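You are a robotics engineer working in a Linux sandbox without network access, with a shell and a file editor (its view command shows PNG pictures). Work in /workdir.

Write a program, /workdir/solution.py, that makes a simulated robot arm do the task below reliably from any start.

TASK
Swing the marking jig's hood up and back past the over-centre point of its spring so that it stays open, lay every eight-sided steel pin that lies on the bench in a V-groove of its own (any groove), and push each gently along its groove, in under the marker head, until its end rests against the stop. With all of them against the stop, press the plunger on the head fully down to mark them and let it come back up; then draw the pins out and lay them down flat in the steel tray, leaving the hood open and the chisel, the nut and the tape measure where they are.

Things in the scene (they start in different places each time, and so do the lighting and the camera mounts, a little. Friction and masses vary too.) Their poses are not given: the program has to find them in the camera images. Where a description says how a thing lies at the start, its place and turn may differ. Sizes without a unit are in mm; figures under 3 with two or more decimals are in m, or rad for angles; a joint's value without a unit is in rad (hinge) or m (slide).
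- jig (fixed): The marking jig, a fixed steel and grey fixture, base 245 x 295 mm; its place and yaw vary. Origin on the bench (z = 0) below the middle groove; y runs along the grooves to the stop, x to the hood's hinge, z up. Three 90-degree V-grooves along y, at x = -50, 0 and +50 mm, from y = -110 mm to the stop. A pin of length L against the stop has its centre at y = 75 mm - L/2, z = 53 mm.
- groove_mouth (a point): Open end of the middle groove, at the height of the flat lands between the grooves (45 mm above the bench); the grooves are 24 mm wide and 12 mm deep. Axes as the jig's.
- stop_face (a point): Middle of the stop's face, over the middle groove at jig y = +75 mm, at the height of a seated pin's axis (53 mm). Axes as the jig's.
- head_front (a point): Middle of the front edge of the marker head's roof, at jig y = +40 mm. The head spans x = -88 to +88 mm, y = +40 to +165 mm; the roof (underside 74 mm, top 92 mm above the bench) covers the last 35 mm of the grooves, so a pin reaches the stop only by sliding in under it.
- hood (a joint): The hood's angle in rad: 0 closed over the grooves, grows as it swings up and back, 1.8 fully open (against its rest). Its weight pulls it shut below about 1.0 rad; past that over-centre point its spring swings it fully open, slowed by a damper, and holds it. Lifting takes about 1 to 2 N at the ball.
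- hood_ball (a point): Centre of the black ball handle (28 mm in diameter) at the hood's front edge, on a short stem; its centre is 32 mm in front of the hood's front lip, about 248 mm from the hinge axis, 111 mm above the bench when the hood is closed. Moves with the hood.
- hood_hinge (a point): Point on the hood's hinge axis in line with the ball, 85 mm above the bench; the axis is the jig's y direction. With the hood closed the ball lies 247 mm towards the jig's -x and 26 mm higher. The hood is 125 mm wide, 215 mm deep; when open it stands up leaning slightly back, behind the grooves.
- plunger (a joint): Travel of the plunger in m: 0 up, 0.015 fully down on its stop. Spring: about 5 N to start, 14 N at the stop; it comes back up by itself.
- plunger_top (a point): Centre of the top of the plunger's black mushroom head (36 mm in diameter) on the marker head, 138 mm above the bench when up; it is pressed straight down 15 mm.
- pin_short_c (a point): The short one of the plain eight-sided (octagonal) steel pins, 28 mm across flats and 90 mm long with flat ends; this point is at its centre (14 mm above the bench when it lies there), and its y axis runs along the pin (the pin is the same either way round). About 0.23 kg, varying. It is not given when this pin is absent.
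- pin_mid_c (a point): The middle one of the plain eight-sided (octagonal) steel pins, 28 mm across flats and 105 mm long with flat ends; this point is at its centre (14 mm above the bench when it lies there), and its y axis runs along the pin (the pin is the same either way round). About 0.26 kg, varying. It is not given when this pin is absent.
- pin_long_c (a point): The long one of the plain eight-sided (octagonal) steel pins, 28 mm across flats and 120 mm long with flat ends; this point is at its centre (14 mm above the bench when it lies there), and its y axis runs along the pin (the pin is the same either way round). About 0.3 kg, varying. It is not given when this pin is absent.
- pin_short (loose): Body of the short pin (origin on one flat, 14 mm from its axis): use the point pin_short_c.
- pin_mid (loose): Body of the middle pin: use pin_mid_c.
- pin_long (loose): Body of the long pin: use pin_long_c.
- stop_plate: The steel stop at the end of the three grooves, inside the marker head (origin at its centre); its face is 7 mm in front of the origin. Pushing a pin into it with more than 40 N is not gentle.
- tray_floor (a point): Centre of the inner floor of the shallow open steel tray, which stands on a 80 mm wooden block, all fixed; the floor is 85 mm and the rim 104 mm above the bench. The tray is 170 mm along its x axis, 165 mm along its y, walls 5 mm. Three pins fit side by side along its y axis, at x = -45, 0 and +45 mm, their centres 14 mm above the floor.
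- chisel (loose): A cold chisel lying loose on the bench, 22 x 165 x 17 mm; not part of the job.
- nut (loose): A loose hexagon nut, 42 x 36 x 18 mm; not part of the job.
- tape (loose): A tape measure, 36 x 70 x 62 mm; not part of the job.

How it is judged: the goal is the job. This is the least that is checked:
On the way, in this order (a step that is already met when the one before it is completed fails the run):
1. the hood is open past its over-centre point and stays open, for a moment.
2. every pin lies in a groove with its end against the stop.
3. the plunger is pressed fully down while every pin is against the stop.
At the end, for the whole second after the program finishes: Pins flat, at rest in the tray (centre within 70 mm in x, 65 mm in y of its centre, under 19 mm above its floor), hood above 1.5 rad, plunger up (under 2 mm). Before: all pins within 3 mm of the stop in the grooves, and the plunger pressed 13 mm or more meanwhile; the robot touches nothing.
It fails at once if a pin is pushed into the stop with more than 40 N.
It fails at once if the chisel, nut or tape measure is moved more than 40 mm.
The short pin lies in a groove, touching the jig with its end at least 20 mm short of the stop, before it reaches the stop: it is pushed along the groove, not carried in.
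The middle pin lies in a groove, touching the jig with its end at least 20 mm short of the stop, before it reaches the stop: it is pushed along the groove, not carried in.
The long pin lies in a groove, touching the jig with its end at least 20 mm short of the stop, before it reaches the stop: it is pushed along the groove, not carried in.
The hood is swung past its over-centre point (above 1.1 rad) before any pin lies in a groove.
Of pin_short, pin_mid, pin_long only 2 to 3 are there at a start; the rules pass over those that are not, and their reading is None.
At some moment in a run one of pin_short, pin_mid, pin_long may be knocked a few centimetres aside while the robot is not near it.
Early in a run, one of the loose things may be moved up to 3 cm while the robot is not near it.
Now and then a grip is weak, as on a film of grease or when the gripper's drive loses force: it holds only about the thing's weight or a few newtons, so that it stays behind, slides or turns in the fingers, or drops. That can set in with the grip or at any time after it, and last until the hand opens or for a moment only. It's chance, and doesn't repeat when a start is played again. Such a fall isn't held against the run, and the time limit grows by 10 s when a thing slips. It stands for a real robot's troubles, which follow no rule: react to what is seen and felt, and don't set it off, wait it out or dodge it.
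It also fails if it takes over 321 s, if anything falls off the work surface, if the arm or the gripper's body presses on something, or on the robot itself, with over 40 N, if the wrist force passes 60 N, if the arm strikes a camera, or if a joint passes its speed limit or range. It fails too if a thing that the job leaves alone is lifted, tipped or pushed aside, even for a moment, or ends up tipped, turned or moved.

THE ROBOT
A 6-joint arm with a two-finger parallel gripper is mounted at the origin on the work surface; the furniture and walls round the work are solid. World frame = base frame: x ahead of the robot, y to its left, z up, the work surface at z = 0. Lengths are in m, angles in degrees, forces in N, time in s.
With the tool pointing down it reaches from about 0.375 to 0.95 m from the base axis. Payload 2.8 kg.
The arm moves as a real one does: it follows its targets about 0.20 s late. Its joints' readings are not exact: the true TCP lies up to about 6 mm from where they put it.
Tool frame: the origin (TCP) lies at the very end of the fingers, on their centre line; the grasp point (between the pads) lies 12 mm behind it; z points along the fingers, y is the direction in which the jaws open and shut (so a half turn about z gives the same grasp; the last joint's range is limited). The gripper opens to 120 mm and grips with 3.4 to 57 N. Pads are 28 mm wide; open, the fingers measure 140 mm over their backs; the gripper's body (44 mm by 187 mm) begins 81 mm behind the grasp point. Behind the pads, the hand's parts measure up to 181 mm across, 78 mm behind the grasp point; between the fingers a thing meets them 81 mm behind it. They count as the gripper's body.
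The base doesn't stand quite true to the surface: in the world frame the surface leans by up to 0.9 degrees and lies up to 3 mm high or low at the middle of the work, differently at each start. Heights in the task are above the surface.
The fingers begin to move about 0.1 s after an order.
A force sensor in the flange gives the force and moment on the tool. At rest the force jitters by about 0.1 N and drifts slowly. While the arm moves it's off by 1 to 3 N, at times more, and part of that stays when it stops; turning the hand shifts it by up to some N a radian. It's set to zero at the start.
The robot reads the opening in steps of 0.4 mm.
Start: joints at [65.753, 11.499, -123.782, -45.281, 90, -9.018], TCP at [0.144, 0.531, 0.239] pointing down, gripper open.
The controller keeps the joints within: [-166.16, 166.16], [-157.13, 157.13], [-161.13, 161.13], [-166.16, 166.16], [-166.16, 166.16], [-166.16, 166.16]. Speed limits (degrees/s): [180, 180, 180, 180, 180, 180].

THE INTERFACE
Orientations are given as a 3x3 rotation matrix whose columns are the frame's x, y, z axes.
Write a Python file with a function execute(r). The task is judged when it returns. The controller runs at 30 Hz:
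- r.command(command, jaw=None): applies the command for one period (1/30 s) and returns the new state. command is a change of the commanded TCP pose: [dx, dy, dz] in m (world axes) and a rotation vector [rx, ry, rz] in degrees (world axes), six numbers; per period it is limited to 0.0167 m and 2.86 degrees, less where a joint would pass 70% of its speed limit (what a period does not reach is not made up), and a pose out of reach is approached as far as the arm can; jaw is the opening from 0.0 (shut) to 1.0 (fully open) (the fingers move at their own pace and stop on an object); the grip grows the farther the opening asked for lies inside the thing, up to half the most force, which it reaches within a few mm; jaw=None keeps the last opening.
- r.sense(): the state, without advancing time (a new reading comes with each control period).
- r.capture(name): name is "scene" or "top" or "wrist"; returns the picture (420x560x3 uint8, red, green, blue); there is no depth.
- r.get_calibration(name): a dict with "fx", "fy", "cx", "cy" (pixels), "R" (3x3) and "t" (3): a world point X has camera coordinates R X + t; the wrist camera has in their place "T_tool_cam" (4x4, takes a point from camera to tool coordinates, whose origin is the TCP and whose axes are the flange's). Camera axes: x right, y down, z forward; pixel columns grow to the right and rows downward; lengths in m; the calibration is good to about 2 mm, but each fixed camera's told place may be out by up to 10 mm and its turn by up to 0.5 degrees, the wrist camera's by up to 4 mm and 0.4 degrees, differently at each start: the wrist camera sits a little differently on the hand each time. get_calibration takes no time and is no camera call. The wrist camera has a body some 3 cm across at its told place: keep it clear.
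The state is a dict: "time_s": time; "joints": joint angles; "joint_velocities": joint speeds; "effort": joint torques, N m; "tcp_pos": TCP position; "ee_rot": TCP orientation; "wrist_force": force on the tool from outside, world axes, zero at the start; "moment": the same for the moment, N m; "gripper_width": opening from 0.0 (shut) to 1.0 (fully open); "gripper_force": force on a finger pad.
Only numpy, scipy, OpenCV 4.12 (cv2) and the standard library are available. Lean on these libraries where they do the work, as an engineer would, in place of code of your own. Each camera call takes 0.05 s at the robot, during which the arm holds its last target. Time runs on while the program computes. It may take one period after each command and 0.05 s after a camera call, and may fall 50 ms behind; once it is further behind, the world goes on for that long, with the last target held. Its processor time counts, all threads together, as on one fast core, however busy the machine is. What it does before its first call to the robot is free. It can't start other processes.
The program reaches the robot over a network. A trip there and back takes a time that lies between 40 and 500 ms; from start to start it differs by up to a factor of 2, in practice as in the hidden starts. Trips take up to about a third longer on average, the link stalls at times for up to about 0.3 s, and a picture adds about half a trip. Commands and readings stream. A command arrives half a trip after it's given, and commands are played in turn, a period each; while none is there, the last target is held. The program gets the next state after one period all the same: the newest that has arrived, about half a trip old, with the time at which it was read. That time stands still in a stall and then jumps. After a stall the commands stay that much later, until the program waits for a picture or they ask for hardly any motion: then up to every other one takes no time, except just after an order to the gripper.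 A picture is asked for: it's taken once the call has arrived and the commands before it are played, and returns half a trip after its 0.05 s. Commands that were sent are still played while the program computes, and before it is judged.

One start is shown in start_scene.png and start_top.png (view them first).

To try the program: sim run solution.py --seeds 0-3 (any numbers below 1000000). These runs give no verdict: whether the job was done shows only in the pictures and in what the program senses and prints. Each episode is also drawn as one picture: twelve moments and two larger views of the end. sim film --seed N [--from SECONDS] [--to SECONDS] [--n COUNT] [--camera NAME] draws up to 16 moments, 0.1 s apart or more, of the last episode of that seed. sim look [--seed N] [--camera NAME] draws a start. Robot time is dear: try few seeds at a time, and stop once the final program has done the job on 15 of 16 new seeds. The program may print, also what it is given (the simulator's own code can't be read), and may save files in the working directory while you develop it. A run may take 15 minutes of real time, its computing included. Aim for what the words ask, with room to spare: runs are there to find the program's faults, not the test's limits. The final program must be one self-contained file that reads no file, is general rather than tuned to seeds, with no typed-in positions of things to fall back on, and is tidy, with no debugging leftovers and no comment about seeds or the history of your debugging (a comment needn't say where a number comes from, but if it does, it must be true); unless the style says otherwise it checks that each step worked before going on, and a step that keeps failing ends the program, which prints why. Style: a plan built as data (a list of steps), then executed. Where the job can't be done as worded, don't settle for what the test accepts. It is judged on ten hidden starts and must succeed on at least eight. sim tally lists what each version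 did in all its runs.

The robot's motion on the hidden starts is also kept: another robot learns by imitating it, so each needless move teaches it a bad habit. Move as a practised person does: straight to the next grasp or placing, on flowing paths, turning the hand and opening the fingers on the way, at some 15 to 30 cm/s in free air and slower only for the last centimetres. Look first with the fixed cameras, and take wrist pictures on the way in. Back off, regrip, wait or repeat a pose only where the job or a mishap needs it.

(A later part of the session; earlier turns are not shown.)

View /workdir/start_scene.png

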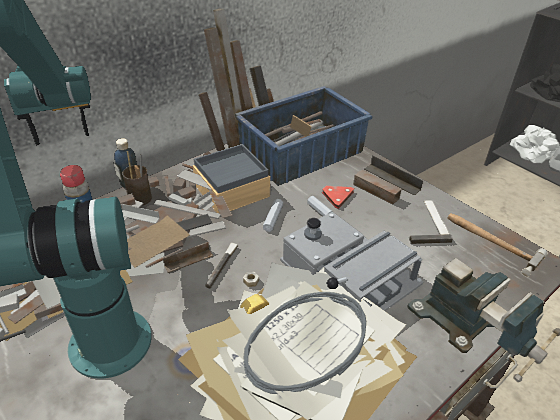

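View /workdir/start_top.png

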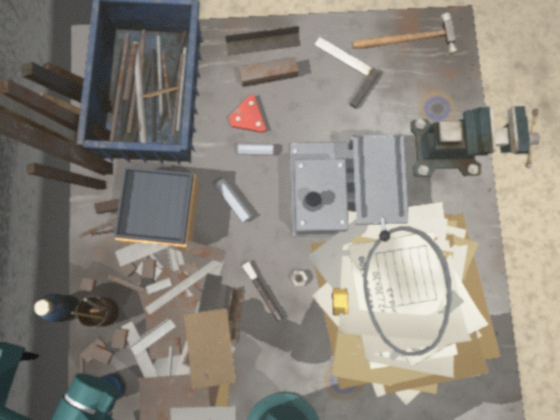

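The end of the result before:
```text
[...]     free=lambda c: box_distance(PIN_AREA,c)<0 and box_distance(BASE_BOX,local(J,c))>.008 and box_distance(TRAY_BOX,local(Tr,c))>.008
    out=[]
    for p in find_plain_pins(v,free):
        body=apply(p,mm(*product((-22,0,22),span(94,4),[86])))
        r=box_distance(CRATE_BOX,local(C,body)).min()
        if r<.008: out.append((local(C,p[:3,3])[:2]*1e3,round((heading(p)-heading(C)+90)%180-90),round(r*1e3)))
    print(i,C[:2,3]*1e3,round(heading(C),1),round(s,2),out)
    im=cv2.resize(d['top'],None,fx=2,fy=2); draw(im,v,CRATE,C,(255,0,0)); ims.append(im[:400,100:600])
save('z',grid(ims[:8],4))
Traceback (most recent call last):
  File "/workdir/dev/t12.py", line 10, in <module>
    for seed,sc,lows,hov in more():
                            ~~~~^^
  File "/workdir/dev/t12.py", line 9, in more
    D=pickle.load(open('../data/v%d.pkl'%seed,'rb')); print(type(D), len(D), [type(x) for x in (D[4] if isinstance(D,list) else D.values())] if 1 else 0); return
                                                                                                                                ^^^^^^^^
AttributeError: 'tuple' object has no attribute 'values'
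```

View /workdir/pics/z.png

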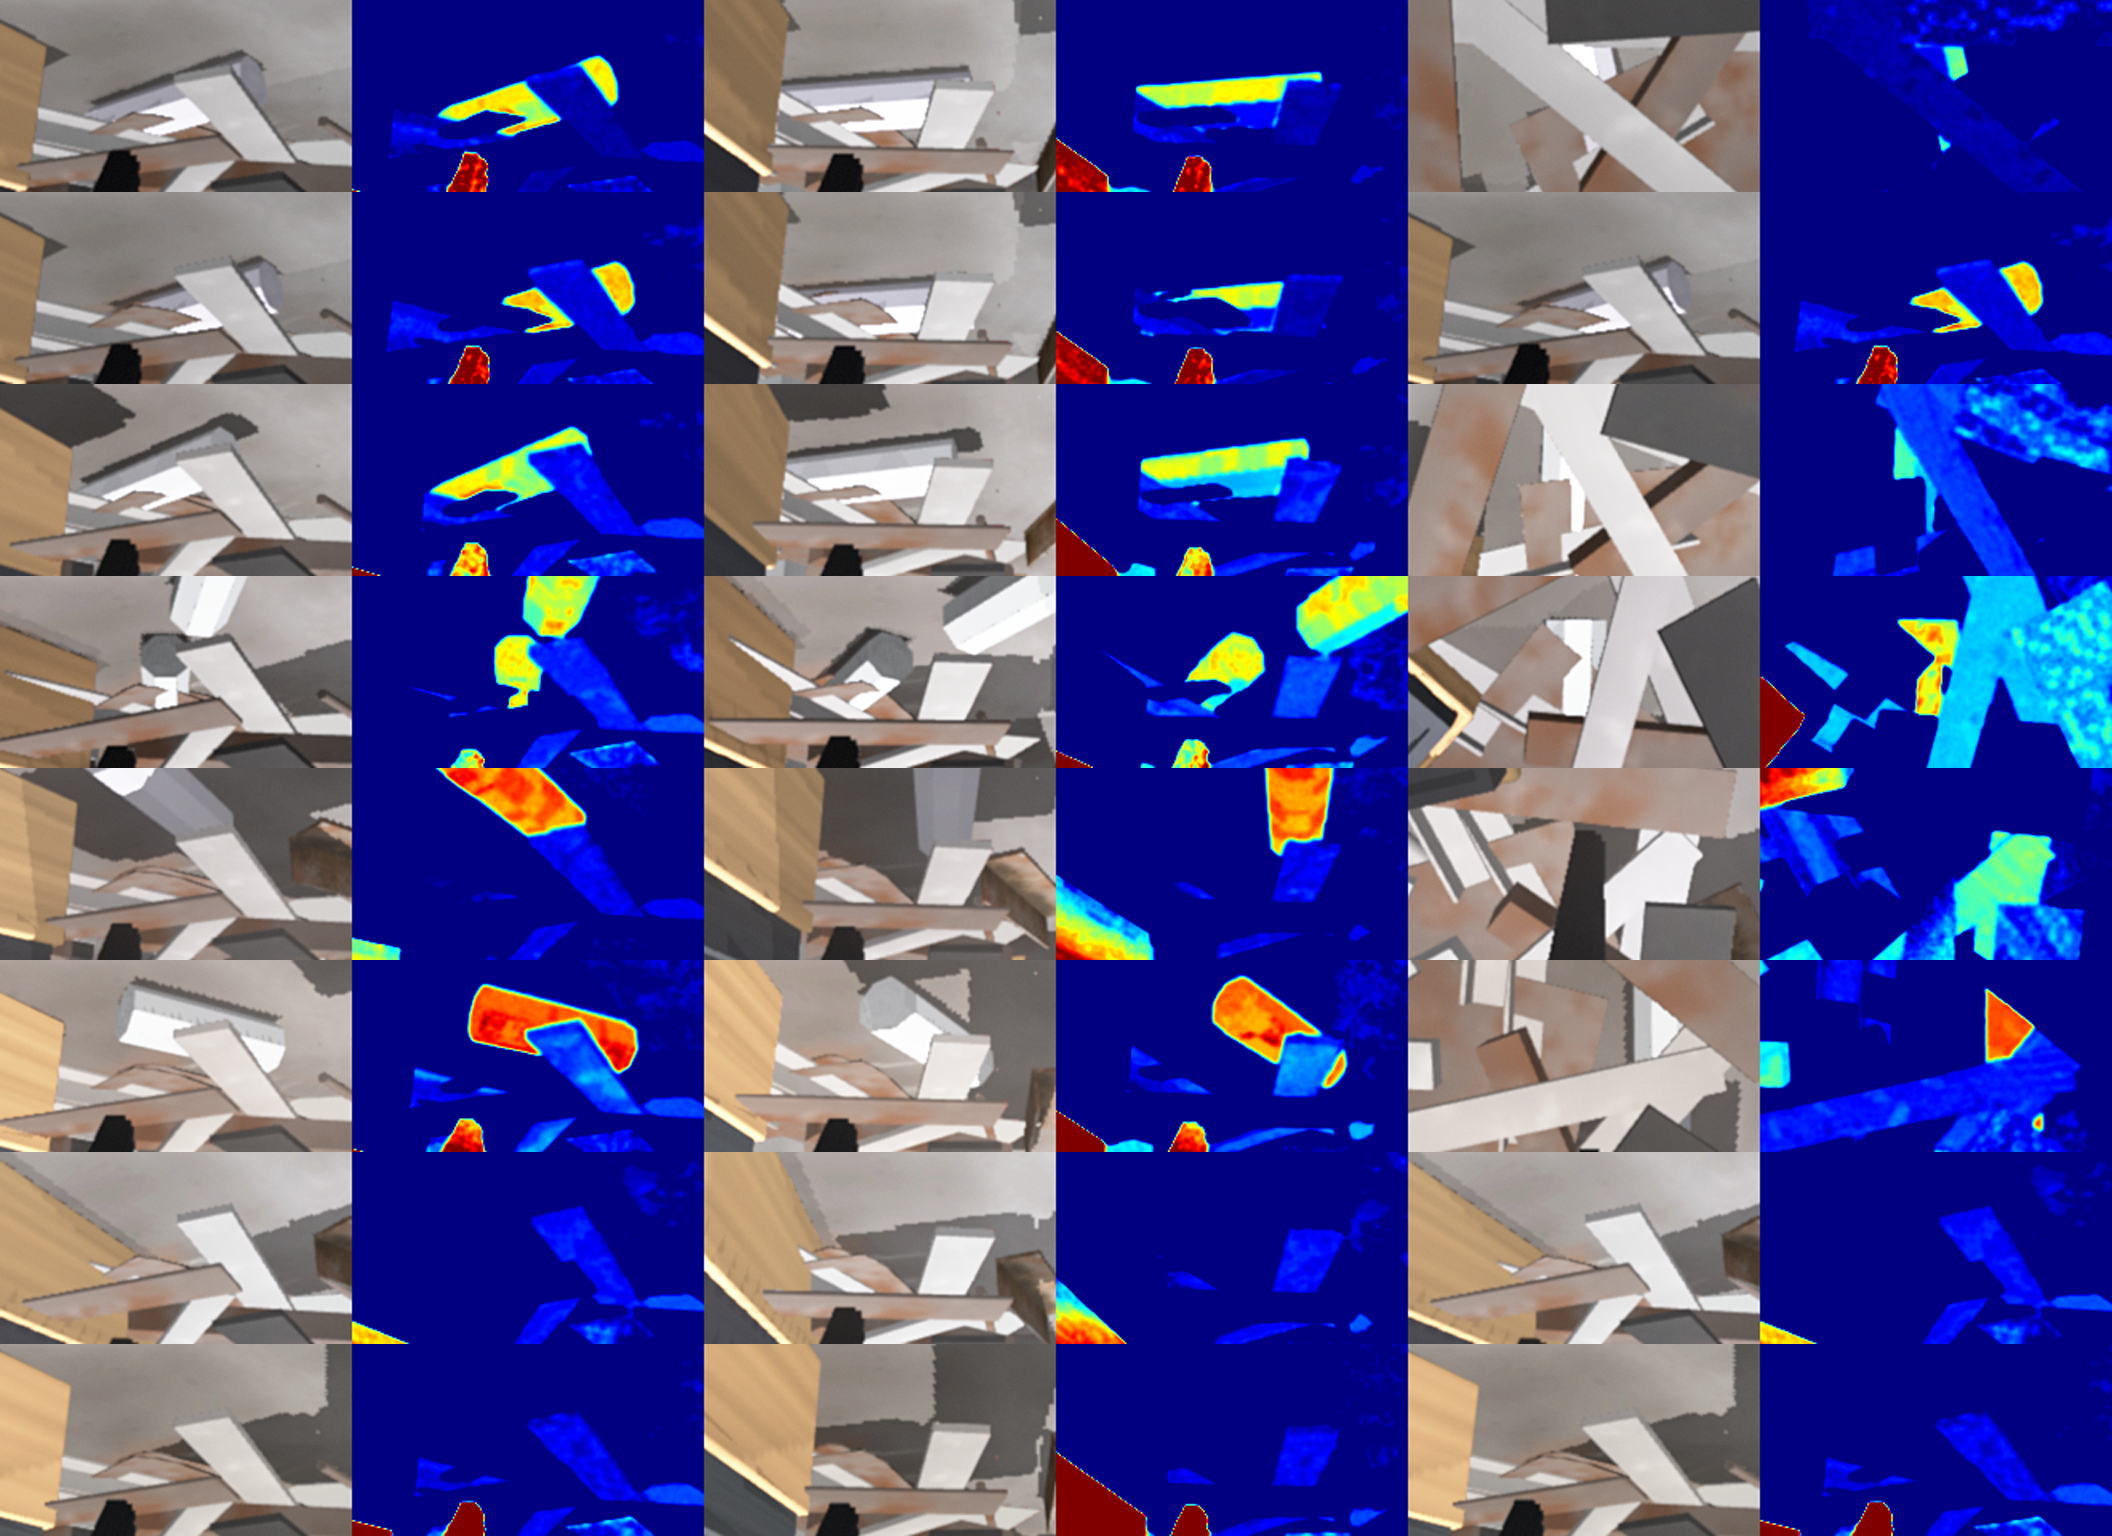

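```bash
cd /workdir/dev && cat > e9.py <<'E'
from ed import *
v('''    steel = np.clip((view.blueness - 0.03) / 0.02, 0, 1) * view.clear
    return (shown * steel.take(pixel)).sum(1)''','''    steel = np.clip((view.blueness.take(pixel) - 0.03) / 0.02, 0, 1) * view.clear.take(pixel)
    return (shown * steel).sum(1)''')
v.block('def find_covered_pin','def separate(','''def find_covered_pin(views, guesses, lengths):
    """The level pose, near one of the guesses, that best explains the bits of steel and edges that show."""
    def best(length, poses, tolerance):
        scores = np.mean([(steel_seen(view, length, poses) + view.match(pin_edges(length), poses, tolerance)) / 2
                          for view in views], 0)
        return Sighting(scores.max(), poses[scores.argmax()], length)

    steel = np.mean([steel_seen(view, lengths[0], guesses) for view in views], 0)
    if steel.max() < 0.04:
        return Sighting(0, guesses[0], lengths[0])
    rough = best(lengths[0], guesses[steel.argmax()] @ nudges(span(21, 7), span(12, 4), yaw=span(20, 4)), 5).pose
    fine = [best(length, rough @ nudges(span(18, 3), span(4, 2), yaw=span(2, 2)), 3) for length in lengths]
    _, T, length = max(fine, key=by_score)
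    return best(length, T @ nudges(span(2, 2), span(3, 1.5), span(3, 3), yaw=span(2, 2)), 3)


''')
t.block('    def look_under_scrap','    def lengths_for','''    def look_under_scrap(self):
        """Takes two low, slanting pictures of the corner of the bench that the scrap overhangs."""
        scene, self.low_views = self.scene, []
        for yaw in (-40, -12):
            view_pose = hand_at(pose(scene.scrap_corner(), turn("z", yaw)), mm(102, -25, 92), pitch=-50)
            self.travel(scene.raised(view_pose, 0.08), 0.08)
            self.low_views.append(self.arm.look())

    def find_covered_pins(self):
        """Adds the pins that the top camera could not see. They are taken first, while the view is fresh."""
        scene = self.scene
        self.look_under_scrap()
        while len(scene.pins) < 3:
            score, T, length = scene.covered_pin(self.low_views, None, PIN_LENGTHS)
            if score < (PARTLY_SEEN if len(scene.pins) == 2 else PARTLY_SEEN / 2):
                break
            scene.pins.insert(0, Pin(T, length, "covered"))
        if len(scene.pins) < 2:
            raise Mishap("fewer than two pins can be seen")

''')
t('''    def stray_pins''','''    def covered_pin(self, views, pin, lengths):
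        """The best sighting under the scrap of a pin that is none of the others."""
        for view in views:
            view.cover(apply(self.tray, box_corners(TRAY_BOX)))
        views = [view.without(apply(other.pose, box_corners(other.box * (1.15, 1.3, 1.3))) for other in self.others(pin))
                 for view in views]
        guesses = pose(self.scrap_corner(), self.jig[:3, :3]) @ nudges(range(-70, 140, 14), range(-120, 95, 14),
                                                                       yaw=range(0, 180, 20))
        return find_covered_pin(views, guesses[self.on_free_bench(guesses[:, :3, 3])], lengths)

    def stray_pins''')
v('''    @cached_property
    def logs(self)''','''    def without(self, bodies):
        """A copy in which these convex bodies are covered."""
        view = copy(self)
        view.clear = self.clear.copy()
        for points in bodies:
            view.cover(points)
        return view

    @cached_property
    def logs(self)''')
v('''    view = copy(view)
    view.clear = view.clear.copy()
    view.cover(apply(jig, box_corners(ROOF_BOX)))
''','''    view = view.without([apply(jig, box_corners(ROOF_BOX))])
''')
t('''        for view in views:
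            view.cover(apply(self.tray, box_corners(TRAY_BOX)))
        views = [view.without(apply(other.pose, box_corners(other.box * (1.15, 1.3, 1.3))) for other in self.others(pin))
                 for view in views]
''','''        bodies = [apply(other.pose, box_corners(other.box * (1.15, 1.3, 1.3))) for other in self.others(pin)]
        for view in views:
            view.cover(apply(self.tray, box_corners(TRAY_BOX)))
        views = [view.without(bodies) for view in views]
''')
E
python3 e9.py; grep -n "v%d\|v{" *.py | head -3; python3 - <<'E'
import pickle
D=pickle.load(open('/workdir/data/v22.pkl','rb'))
def sh(x,d=0):
    if isinstance(x,(list,tuple)) and d<3: return [sh(y,d+1) for y in x[:7]]
    return type(x).__name__+str(getattr(x,'shape',''))+(str(list(x)[:4]) if isinstance(x,dict) else '')
print(sh(D))
E
```

```text
t12.py:9:        D=pickle.load(open('../data/v%d.pkl'%seed,'rb')); print(type(D), len(D), [type(x) for x in (D[4] if isinstance(D,list) else D.values())] if 1 else 0); return
t_w.py:12:    log,pics=pickle.load(open('../data/v%d.pkl'%s,'rb'))
[[['ndarray(3,)', 'ndarray(3, 3)', 'NoneType', "dict['time_s', 'joints', 'joint_velocities', 'effort']"], ['ndarray(3,)', 'ndarray(3, 3)', 'NoneType', "dict['time_s', 'joints', 'joint_velocities', 'effort']"], ['ndarray(3,)', 'ndarray(3, 3)', 'NoneType', "dict['time_s', 'joints', 'joint_velocities', 'effort']"], ['ndarray(3,)', 'ndarray(3, 3)', 'NoneType', "dict['time_s', 'joints', 'joint_velocities', 'effort']"], ['ndarray(3,)', 'ndarray(3, 3)', 'NoneType', "dict['time_s', 'joints', 'joint_velocities', 'effort']"], ['ndarray(3,)', 'ndarray(3, 3)', 'NoneType', "dict['time_s', 'joints', 'joint_velocities', 'effort']"], ['ndarray(3,)', 'ndarray(3, 3)', 'NoneType', "dict['time_s', 'joints', 'joint_velocities', 'effort']"]], [['str', 'ndarray(420, 560, 3)', "dict['fx', 'fy', 'cx', 'cy']", "dict['time_s', 'joints', 'joint_velocities', 'effort']"], ['str', 'ndarray(420, 560, 3)', "dict['fx', 'fy', 'cx', 'cy']",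 "dict['time_s', 'joints', 'joint_velocities', 'effort']"], ['str', 'ndarray(420, 560, 3)', "dict['fx', 'fy', 'cx', 'cy']", "dict['time_s', 'joints', 'joint_velocities', 'effort']"], ['str', 'ndarray(420, 560, 3)', "dict['fx', 'fy', 'cx', 'cy']", "dict['time_s', 'joints', 'joint_velocities', 'effort']"], ['str', 'ndarray(420, 560, 3)', "dict['fx', 'fy', 'cx', 'cy']", "dict['time_s', 'joints', 'joint_velocities', 'effort']"], ['str', 'ndarray(420, 560, 3)', "dict['fx', 'fy', 'cx', 'cy']", "dict['time_s', 'joints', 'joint_velocities', 'effort']"], ['str', 'ndarray(420, 560, 3)', "dict['fx', 'fy', 'cx', 'cy']", "dict['time_s', 'joints', 'joint_velocities', 'effort']"]]]
```

```bash
cd /workdir/dev && cat > e10.py <<'E'
from ed import *
t('Pin(T, length, "covered"))','Pin(T, length, "covered", hidden=True))')
t('''    real: bool = True  # False for a partly seen one until it has been gripped''','''    hidden: bool = False  # whether it has so far only been glimpsed under the scrap''')
t('pin.known, pin.real = "held", True','pin.known, pin.hidden = "held", False')
t('CLEARLY_SEEN, PARTLY_SEEN = 0.5, 0.26','CLEARLY_SEEN, PARTLY_SEEN = 0.5, 0.2')
t('if pin.real and self.look_round','if not pin.hidden and self.look_round')
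t('''        for place in scene.stray_pins(self.arm.look_from_above(), pin) + places if pin.real else [scrap]:''',
'''        for place in [scrap] if pin.hidden else scene.stray_pins(self.arm.look_from_above(), pin) + places:''')
t('''        if not pin.real and len(scene.pins) > 2:
            scene.pins.remove(pin)
''','''        if pin.grip is None and len(scene.pins) > 2:
            scene.pins.remove(pin)
            raise Mishap("no pin is to be found there, so it is taken for a false sighting")
''')
t.block('    def look_low','    def look_round','''    def look_low(self, pin):
        """Looks for a pin under the scrap; tells whether it was found."""
        self.look_under_scrap()
        score, T, length = pin.untried([self.scene.covered_pin(self.low_views, pin, self.seen_lengths(pin))])[0]
        if score > (PARTLY_SEEN / 2 if pin.hidden else PARTLY_SEEN):
            pin.pose, pin.length, pin.known = T, length, "covered"
        return pin.known == "covered"

''')
t.block('        propped = bool(earlier)','    # ---- handling pins','''        if pin.known == "covered":
            _, pin.pose, pin.length = find_covered_pin([*self.low_views, view], pin.pose[None], lengths)
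            return True
        propped = bool(earlier) and scene.room(pin.pose[None], axis_points(pin.length), scene.others(pin))[0] < 0.022
        centre = centre if propped else scene.at_height(centre, PIN_RADIUS)
        for radius in [0.02] if earlier else [0.02, 0.1]:
            sightings = find_pins([*earlier, view], centre, radius, lengths, scene.resting(pin), 3, propped)
            if sightings and sightings[0].score > CLEARLY_SEEN:
                _, T, pin.length = sightings[0]
                pin.pose, pin.known, pin.seen_whole = T if propped else scene.on_bench(T, view.eye), "exactly", True
                return True
        return False

''')
t('''    def scrap_corner''','''    def on_bench(self, T, eye):
        """A pin's pose, moved along the line of sight: the bench tells its height better than one picture does."""
        ray, excess = eye - T[:3, 3], local(self.jig, T[:3, 3])[2] - PIN_RADIUS
        return shifted(T, -0.65 * excess * ray / ray[2])

    def scrap_corner''')
t('gap = 0.016 if pin.known','gap = 0.022 if pin.known')
p=Ed('p3_debug.py')
p("wrap(G,'find_held_pin',a_held)","wrap(G,'find_covered_pin',lambda r,t,v,*a:a_find([r],t,v)); wrap(G,'find_held_pin',a_held)")
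E
python3 e10.py; cat > t12.py <<'E'
src=open('t11.py').read().split("if __name__")[0]; exec(src)
import time
from util import load
np.set_printoptions(precision=0,suppress=True)
def desc(T): return np.r_[T[:3,3]*1e3,heading(T)]
rows=[]
def more():
    yield from cases()
    for seed in (24,22,5):
        log,pics=pickle.load(open('../data/v%d.pkl'%seed,'rb')); d=load(seed); c=d['ctop']
        sc=Scene(View(d['top'],c,np.linalg.inv(pose(c['t'],c['R'])))); vs=[]
        for n,im,cal,s in [p for p in pics if p[0]=='wrist'][4:6]:
            hand=pose(s['tcp_pos'],s['ee_rot']); v=View(im,cal,hand@np.array(cal['T_tool_cam']))
            for b in hand_boxes(s['gripper_width']*.12): v.cover(apply(hand,box_corners(b)))
            vs.append(v)
        yield seed,sc,vs,None
for seed,sc,lows,hov in more():
    t0=time.process_time()
    s=sc.covered_pin(lows,None,PIN_LENGTHS)
    print(seed,'%.2f'%s.score,desc(s.pose),s.length,'%.2f'%(time.process_time()-t0),end=' ')
    if hov:
        t0=time.process_time(); s=find_covered_pin(lows+[hov],s.pose[None],PIN_LENGTHS); print('|','%.2f'%s.score,desc(s.pose),s.length,'%.2f'%(time.process_time()-t0),end='')
    sc.pins.append(Pin(s.pose,s.length)); print('   second: %.2f'%sc.covered_pin(lows,None,PIN_LENGTHS).score)
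    row=[]
    for v in lows+[hov or lows[0]]:
        c=v.project(s.pose[:3,3] if s.score>.1 else np.array([.38,.19,.014])).astype(int); x0=int(np.clip(c[0]-110,0,340)); y0=int(np.clip(c[1]-60,0,300))
        im=cv2.resize(v.image.astype(np.uint8),None,fx=1.5,fy=1.5); e=pin_edges(s.length)
        for u in v.project(apply(s.pose,e.points[e.visible(local(s.pose,v.eye)[None])[0]])): cv2.circle(im,tuple((u*1.5+.7).astype(int).tolist()),1,(255,0,0),-1)
        row.append(im[int(1.5*y0):,int(1.5*x0):][:180,:330])
    rows.append(np.hstack(row))
save('z',grid(rows,2))
E
python3 t12.py
```

View /workdir/pics/z.png

```text
6 0.44 [353. 216.  10.  76.] 0.12 0.41 | 0.34 [356. 229.  10.  76.] 0.09 0.58   second: 0.14
6 0.22 [524. 165.   8.  -2.] 0.09 0.47    second: 0.18
2 0.52 [380. 211.  14.  93.] 0.105 0.30 | 0.34 [386. 229.  14.  79.] 0.105 0.59   second: 0.00
7 0.36 [358. 224.  15. 139.] 0.09 0.31 | 0.34 [360. 222.  15. 139.] 0.09 0.56   second: 0.00
14 0.64 [436. 157.  12. 170.] 0.09 0.27 | 0.63 [434. 157.   9. 170.] 0.09 0.45   second: 0.00
1 0.57 [386. 172.  13.  24.] 0.09 0.27 | 0.43 [389. 171.  13.  24.] 0.09 0.48   second: 0.00
13 0.00 [321. 266.  11.  -4.] 0.09 0.04    second: 0.00
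10 0.00 [328.  58.  13.   6.] 0.09 0.04    second: 0.00
24 0.40 [410. 152.  14.  10.] 0.105 0.27    second: 0.00
22 0.56 [340. 184.  14. 160.] 0.12 0.27    second: 0.28
5 0.37 [346. 196.  14. 160.] 0.12 0.27    second: 0.22
```

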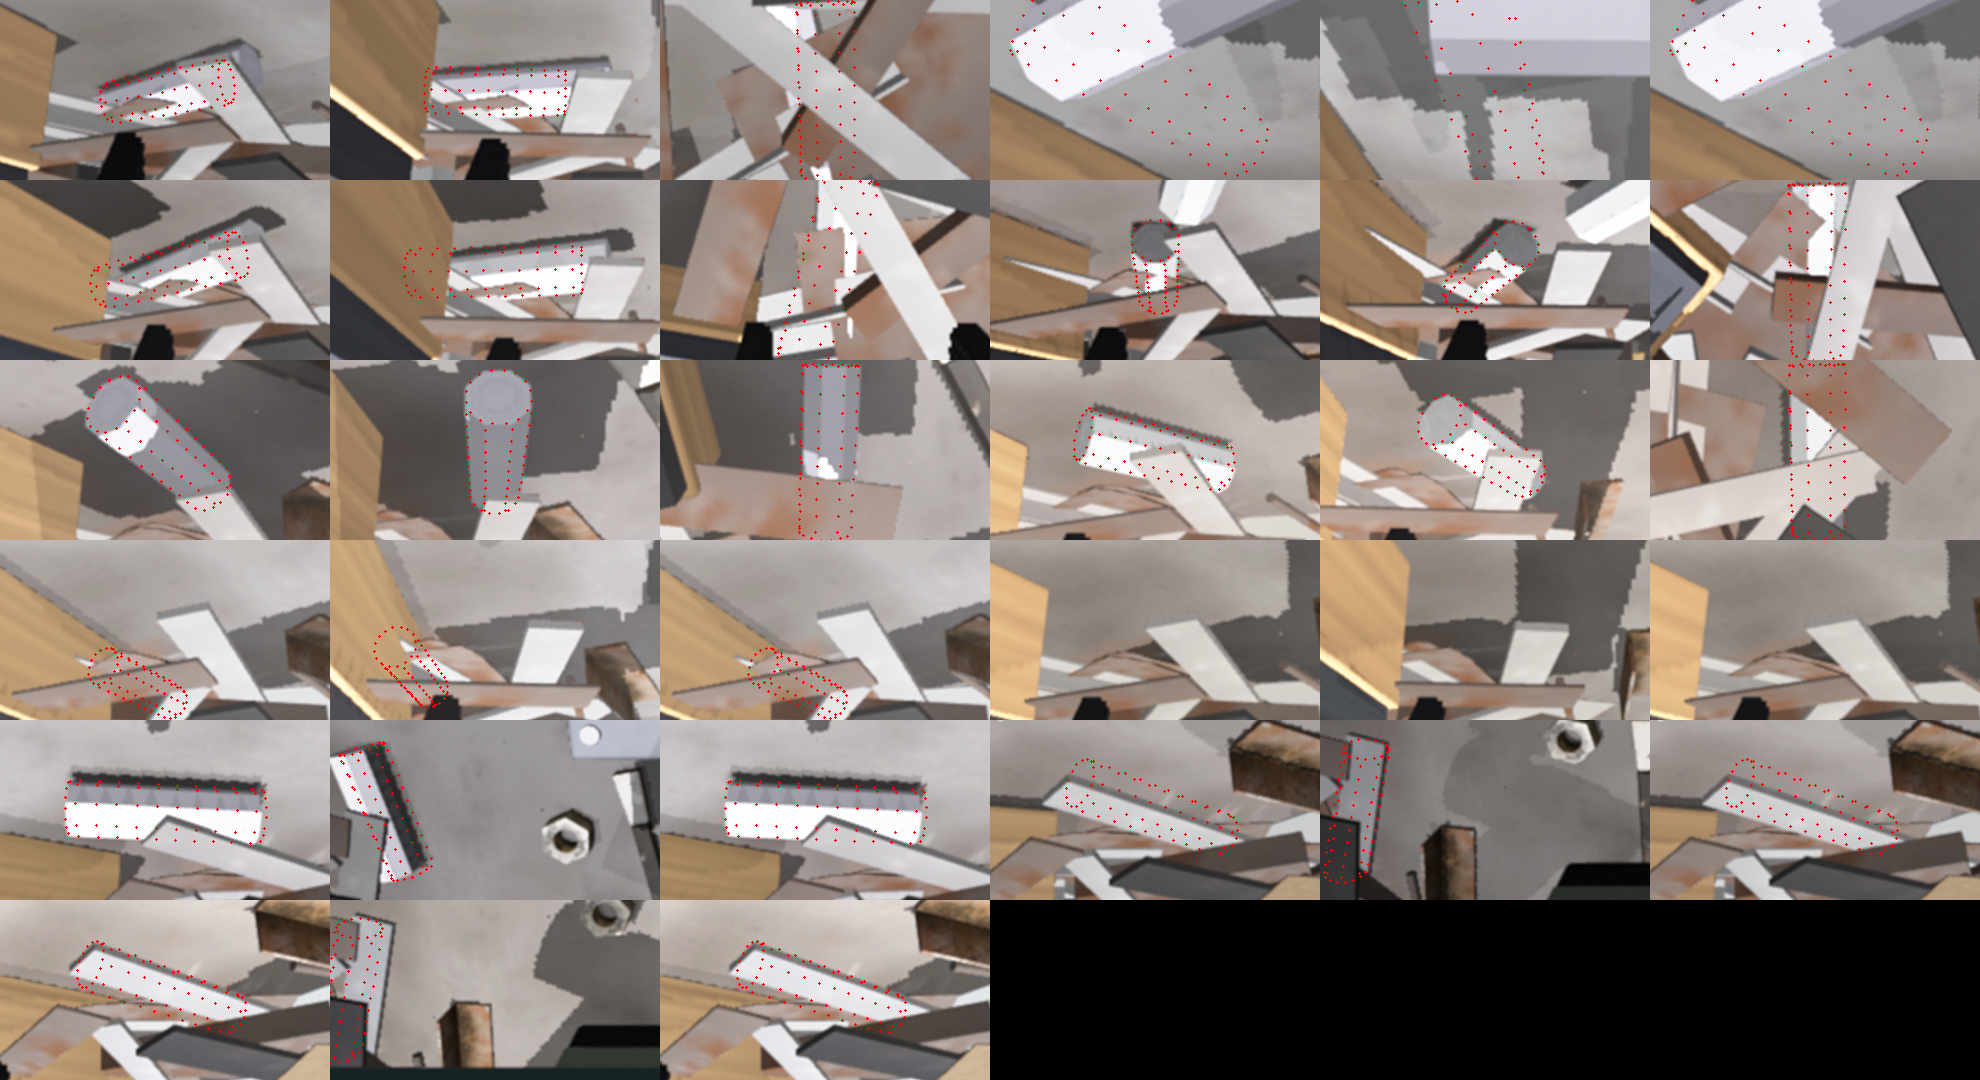

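```bash
cd /workdir/dev && cat > e11.py <<'E'
from ed import *
v.block('    steel = np.mean([steel_seen(view, lengths[0], guesses)','def separate(','''    def steeliest(poses):
        steel = np.mean([steel_seen(view, lengths[-1], poses) for view in views], 0)
        return poses[steel.argmax()], steel.max()

    rough, steel = steeliest(guesses)
    if steel < 0.04:
        return Sighting(0, rough, lengths[0])
    rough, _ = steeliest(rough @ nudges(span(30, 6), span(16, 4), yaw=span(30, 5)))
    rough = best(lengths[-1], rough @ nudges(span(12, 4), span(6, 2), yaw=span(9, 3)), 4).pose
    _, T, length = max((best(length, rough @ nudges(span(21, 3), span(2, 2), yaw=span(2, 2)), 3) for length in lengths),
                       key=by_score)
    return best(length, T @ nudges(span(2, 2), span(3, 1.5), span(3, 3), yaw=span(2, 2)), 3)


''')
t('''        if pin.known == "covered":
            _, pin.pose, pin.length = find_covered_pin([*self.low_views, view], pin.pose[None], lengths)
            return True
''','')
t('if pin.known in ("roughly", "covered") and not','if pin.known == "roughly" and not')
t('''        scene, self.low_views = self.scene, []
''','''        scene, views = self.scene, []
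''')
t('''            self.low_views.append(self.arm.look())
''','''            views.append(self.arm.look())
        return views
''')
t('''        self.low_views = []  # the last pictures taken under the scrap
''','')
t('''        scene = self.scene
        self.look_under_scrap()
''','''        scene, views = self.scene, self.look_under_scrap()
''')
t('scene.covered_pin(self.low_views, None','scene.covered_pin(views, None')
t('''        self.look_under_scrap()
        score, T, length = pin.untried([self.scene.covered_pin(self.low_views, pin, self.seen_lengths(pin))])[0]''',
'''        sighting = self.scene.covered_pin(self.look_under_scrap(), pin, self.seen_lengths(pin))
        score, T, length = pin.untried([sighting])[0]''')
e=Ed('t12.py')
e("for n,im,cal,s in [p for p in pics if p[0]=='wrist'][4:6]:","for n,im,cal,s in [pics[4],pics[5]] if 0 else [p for p in pics if p[0]=='wrist' and p[3]['ee_rot'][2][2]>-.7][:2]:\n            print(seed,desc(pose(s['tcp_pos'],s['ee_rot'])),s['ee_rot'][2][2])")
e("    if hov:\n","    if 0:\n")
E
python3 e11.py; python3 - <<'E'
import pickle,numpy as np
from scipy.spatial.transform import Rotation
for s in (22,5,24):
  print(s,[(p[0],(np.array(p[3]['tcp_pos'])*1e3).round().tolist(),Rotation.from_matrix(np.array(p[3]['ee_rot'])@np.diag([1,-1,-1])).as_euler('xyz',degrees=True).round().tolist()) for p in pickle.load(open('/workdir/data/v%d.pkl'%s,'rb'))[1]])
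E
python3 t12.py
```

View /workdir/pics/z.png

```text
22 [('top', [142.0, 526.0, 232.0], [0.0, 1.0, 75.0]), ('scene', [142.0, 526.0, 232.0], [0.0, 1.0, 75.0]), ('wrist', [143.0, 526.0, 232.0], [0.0, 1.0, 75.0]), ('wrist', [340.0, 220.0, 150.0], [0.0, -0.0, 0.0]), ('wrist', [487.0, 138.0, 105.0], [-0.0, 50.0, -12.0]), ('wrist', [446.0, 102.0, 124.0], [-0.0, 50.0, -40.0]), ('wrist', [389.0, 78.0, 125.0], [0.0, 50.0, -75.0]), ('wrist', [501.0, -160.0, 220.0], [0.0, -0.0, -0.0])]
5 [('top', [142.0, 526.0, 232.0], [0.0, 1.0, 75.0]), ('scene', [142.0, 526.0, 232.0], [0.0, 1.0, 75.0]), ('wrist', [142.0, 526.0, 232.0], [0.0, 1.0, 75.0]), ('wrist', [340.0, 220.0, 150.0], [0.0, -0.0, 0.0]), ('wrist', [486.0, 138.0, 104.0], [-0.0, 50.0, -12.0]), ('wrist', [446.0, 102.0, 124.0], [-0.0, 50.0, -40.0]), ('wrist', [389.0, 78.0, 125.0], [0.0, 50.0, -75.0]), ('wrist', [501.0, -160.0, 220.0], [0.0, -0.0, -0.0])]
24 [('top', [143.0, 527.0, 235.0], [0.0, 1.0, 75.0]), ('scene', [143.0, 527.0, 235.0], [0.0, 1.0, 75.0]), ('wrist', [143.0, 527.0, 235.0], [0.0, 1.0, 75.0]), ('wrist', [340.0, 220.0, 150.0], [0.0, -0.0, 0.0]), ('wrist', [486.0, 138.0, 104.0], [-0.0, 50.0, -12.0]), ('wrist', [446.0, 102.0, 124.0], [-0.0, 50.0, -40.0]), ('wrist', [389.0, 78.0, 125.0], [0.0, 50.0, -75.0]), ('wrist', [501.0, -160.0, 220.0], [0.0, -0.0, -0.0])]
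6 0.45 [364. 207.  10.  91.] 0.105 0.23    second: 0.00
6 0.24 [531. 154.   8.  46.] 0.12 0.23    second: 0.00
2 0.50 [384. 206.  14.  86.] 0.09 0.21    second: 0.00
7 0.35 [389. 197.  14. 138.] 0.09 0.22    second: 0.00
14 0.67 [434. 158.   9. 171.] 0.09 0.20    second: 0.00
1 0.57 [387. 172.  13.  24.] 0.09 0.20    second: 0.00
13 0.00 [460.  59.  10.  76.] 0.09 0.05    second: 0.00
10 0.00 [328.  58.  13.   6.] 0.09 0.05    second: 0.00
24 [486. 138. 104. -12.] -0.643009127512573
24 [446. 102. 124. -40.] -0.6422098678816642
24 0.45 [410. 159.  11.  10.] 0.105 0.21    second: 0.11
22 [487. 138. 105. -12.] -0.6431149435980804
22 [446. 102. 124. -40.] -0.64210110311436
22 0.32 [344. 181.  14. 164.] 0.12 0.21    second: 0.28
5 [486. 138. 104. -12.] -0.643038765119896
5 [446. 102. 124. -40.] -0.6421200648132186
5 0.33 [303. 184.  14. 165.] 0.12 0.21    second: 0.26
```

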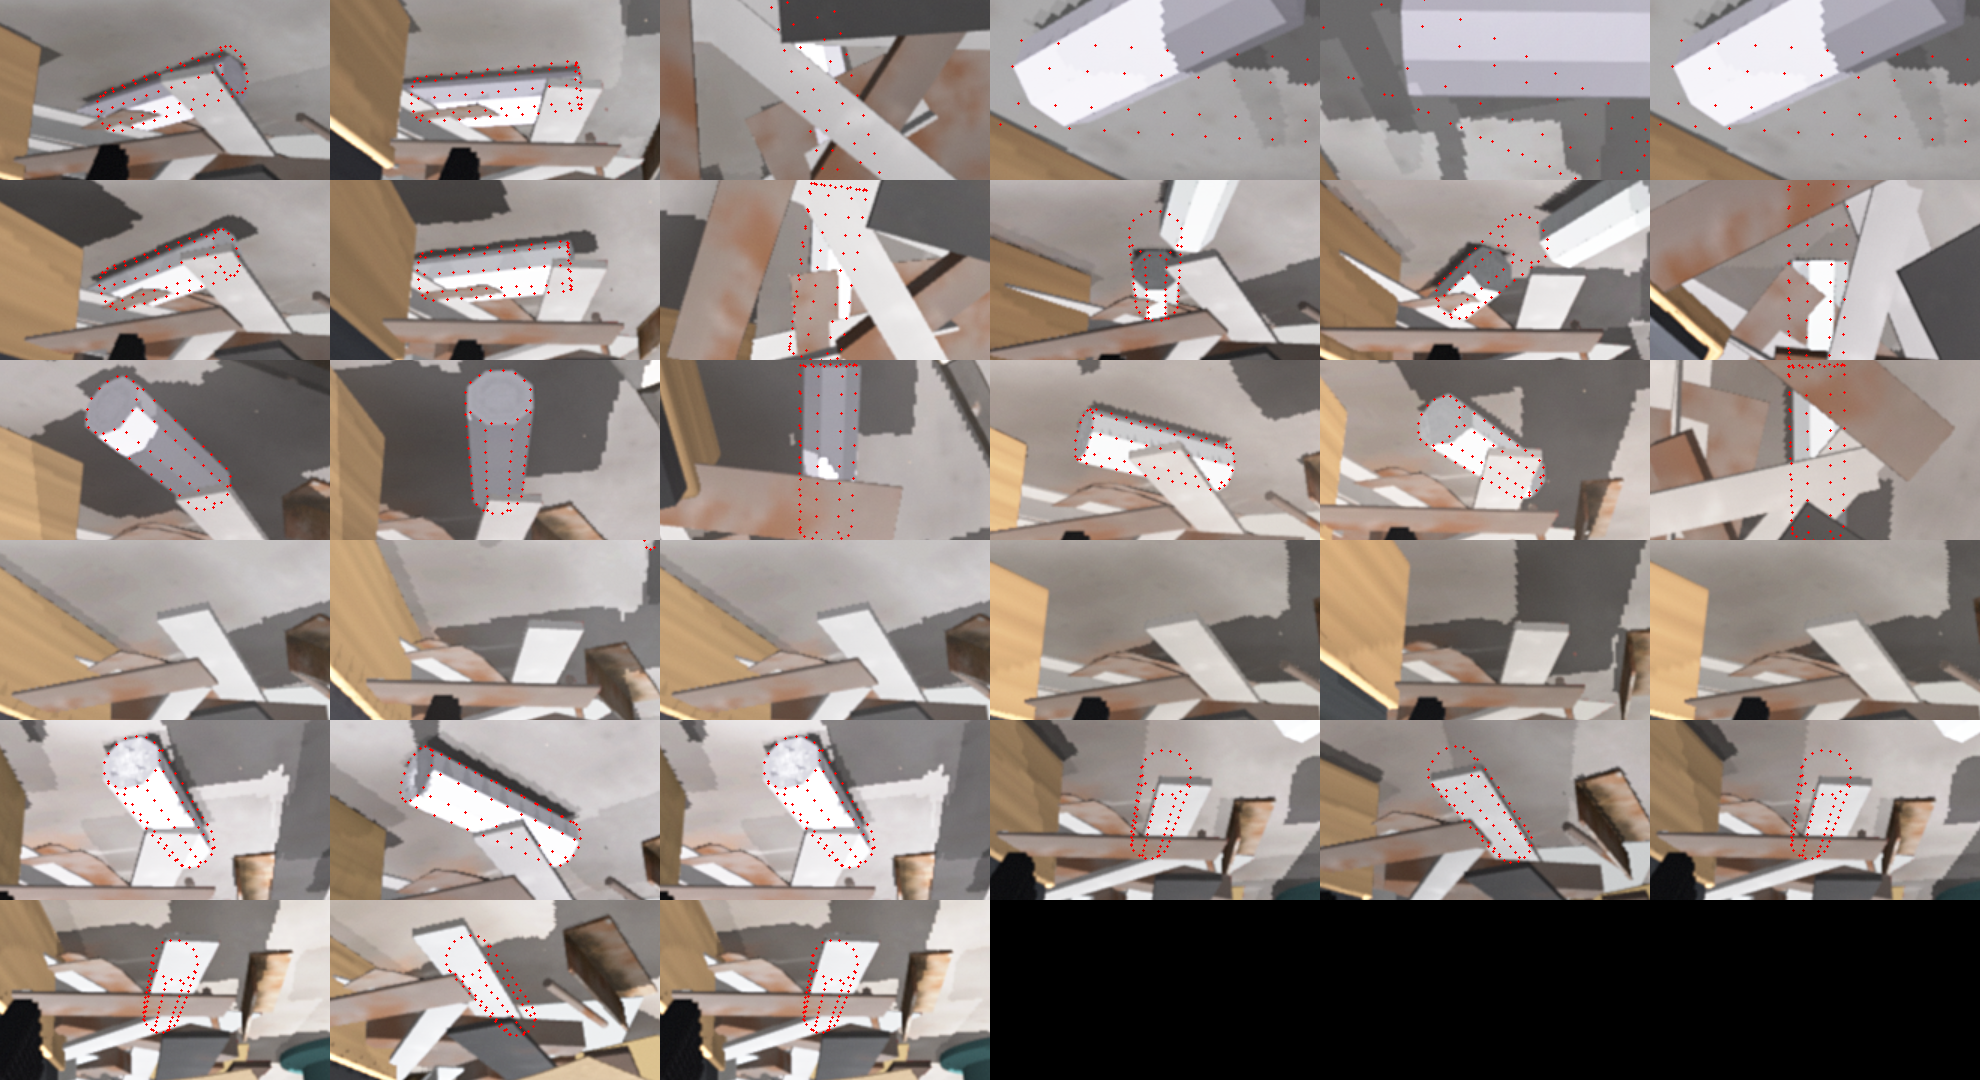

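```bash
cd /workdir/dev && cat > t13.py <<'E'
src=open('t12.py').read().split("for seed,sc,lows,hov in more():")[0]; exec(src)
np.set_printoptions(precision=2,suppress=True)
def tint(v,T,l):
    pts=apply(T,np.array([(x*l,y,.01) for x in np.linspace(-.45,.45,15) for y in (-.008,0,.008)])); p=v.pixel(v.project(pts))
    b=v.blueness.take(p)[v.clear.take(p)>0]; return round(float(np.percentile(b,85)),3) if len(b) else None
for seed,sc,lows,hov in more():
    s=sc.covered_pin(lows,None,PIN_LENGTHS); d=load(seed); c=d['ctop']; top=View(d['top'],c,np.linalg.inv(pose(c['t'],c['R']))); s0=Scene(top)
    L=[(s.pose,s.length)]+([(pose(mm(360,222,15),turn('z',139)),.09)] if seed==7 else [])
    for T,l in L:
        print(seed,'steel',np.array([steel_seen(v,l,T[None])[0] for v in lows]),'edges',np.array([v.match(pin_edges(l),T[None],3)[0] for v in lows]),'tint',[tint(v,T,l) for v in lows],'top pins',[tint(top,p.pose,.09) for p in s0.pins],'low others',[tint(v,p.pose,.09) for p in sc.pins for v in lows])
E
python3 t13.py | grep steel
```

```text
6 steel [0.4  0.52] edges [0.48 0.4 ] tint [0.054, 0.014] top pins [0.048, 0.05] low others [0.063, 0.058, None, None]
6 steel [0.42 0.32] edges [0.24 0.02] tint [0.06, 0.018] top pins [0.048, 0.05] low others [0.066, 0.056, None, None]
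2 steel [0.5  0.39] edges [0.54 0.56] tint [0.055, 0.032] top pins [0.061, 0.063] low others [0.054, 0.065, None, None]
7 steel [0.32 0.29] edges [0.34 0.41] tint [0.062, 0.061] top pins [0.061, 0.061] low others [None, None, 0.061, 0.062]
7 steel [0.29 0.31] edges [0.36 0.55] tint [0.059, 0.045] top pins [0.061, 0.061] low others [None, None, 0.061, 0.062]
14 steel [0.67 0.57] edges [0.7  0.75] tint [0.08, 0.079] top pins [0.086, 0.087] low others [0.09, 0.085, None, None]
1 steel [0.68 0.46] edges [0.63 0.52] tint [0.087, 0.074] top pins [0.089] low others [None, None]
13 steel [0. 0.] edges [0.08 0.06] tint [0.01, 0.007] top pins [0.07, 0.068] low others [0.065, 0.072, 0.067, 0.055]
10 steel [0. 0.] edges [0.05 0.02] tint [0.004, 0.004] top pins [0.107, 0.106] low others [0.007, 0.008, None, None]
24 steel [0.19 0.39] edges [0.51 0.71] tint [0.015, 0.023] top pins [0.056, 0.055] low others [None, None, 0.052, 0.011]
22 steel [0.17 0.51] edges [0.23 0.39] tint [0.046, 0.052] top pins [0.097, 0.101] low others [0.09, 0.092, None, None]
5 steel [0.42 0.61] edges [0.14 0.15] tint [0.079, 0.074] top pins [0.086, 0.077] low others [0.067, 0.067, None, None]
```

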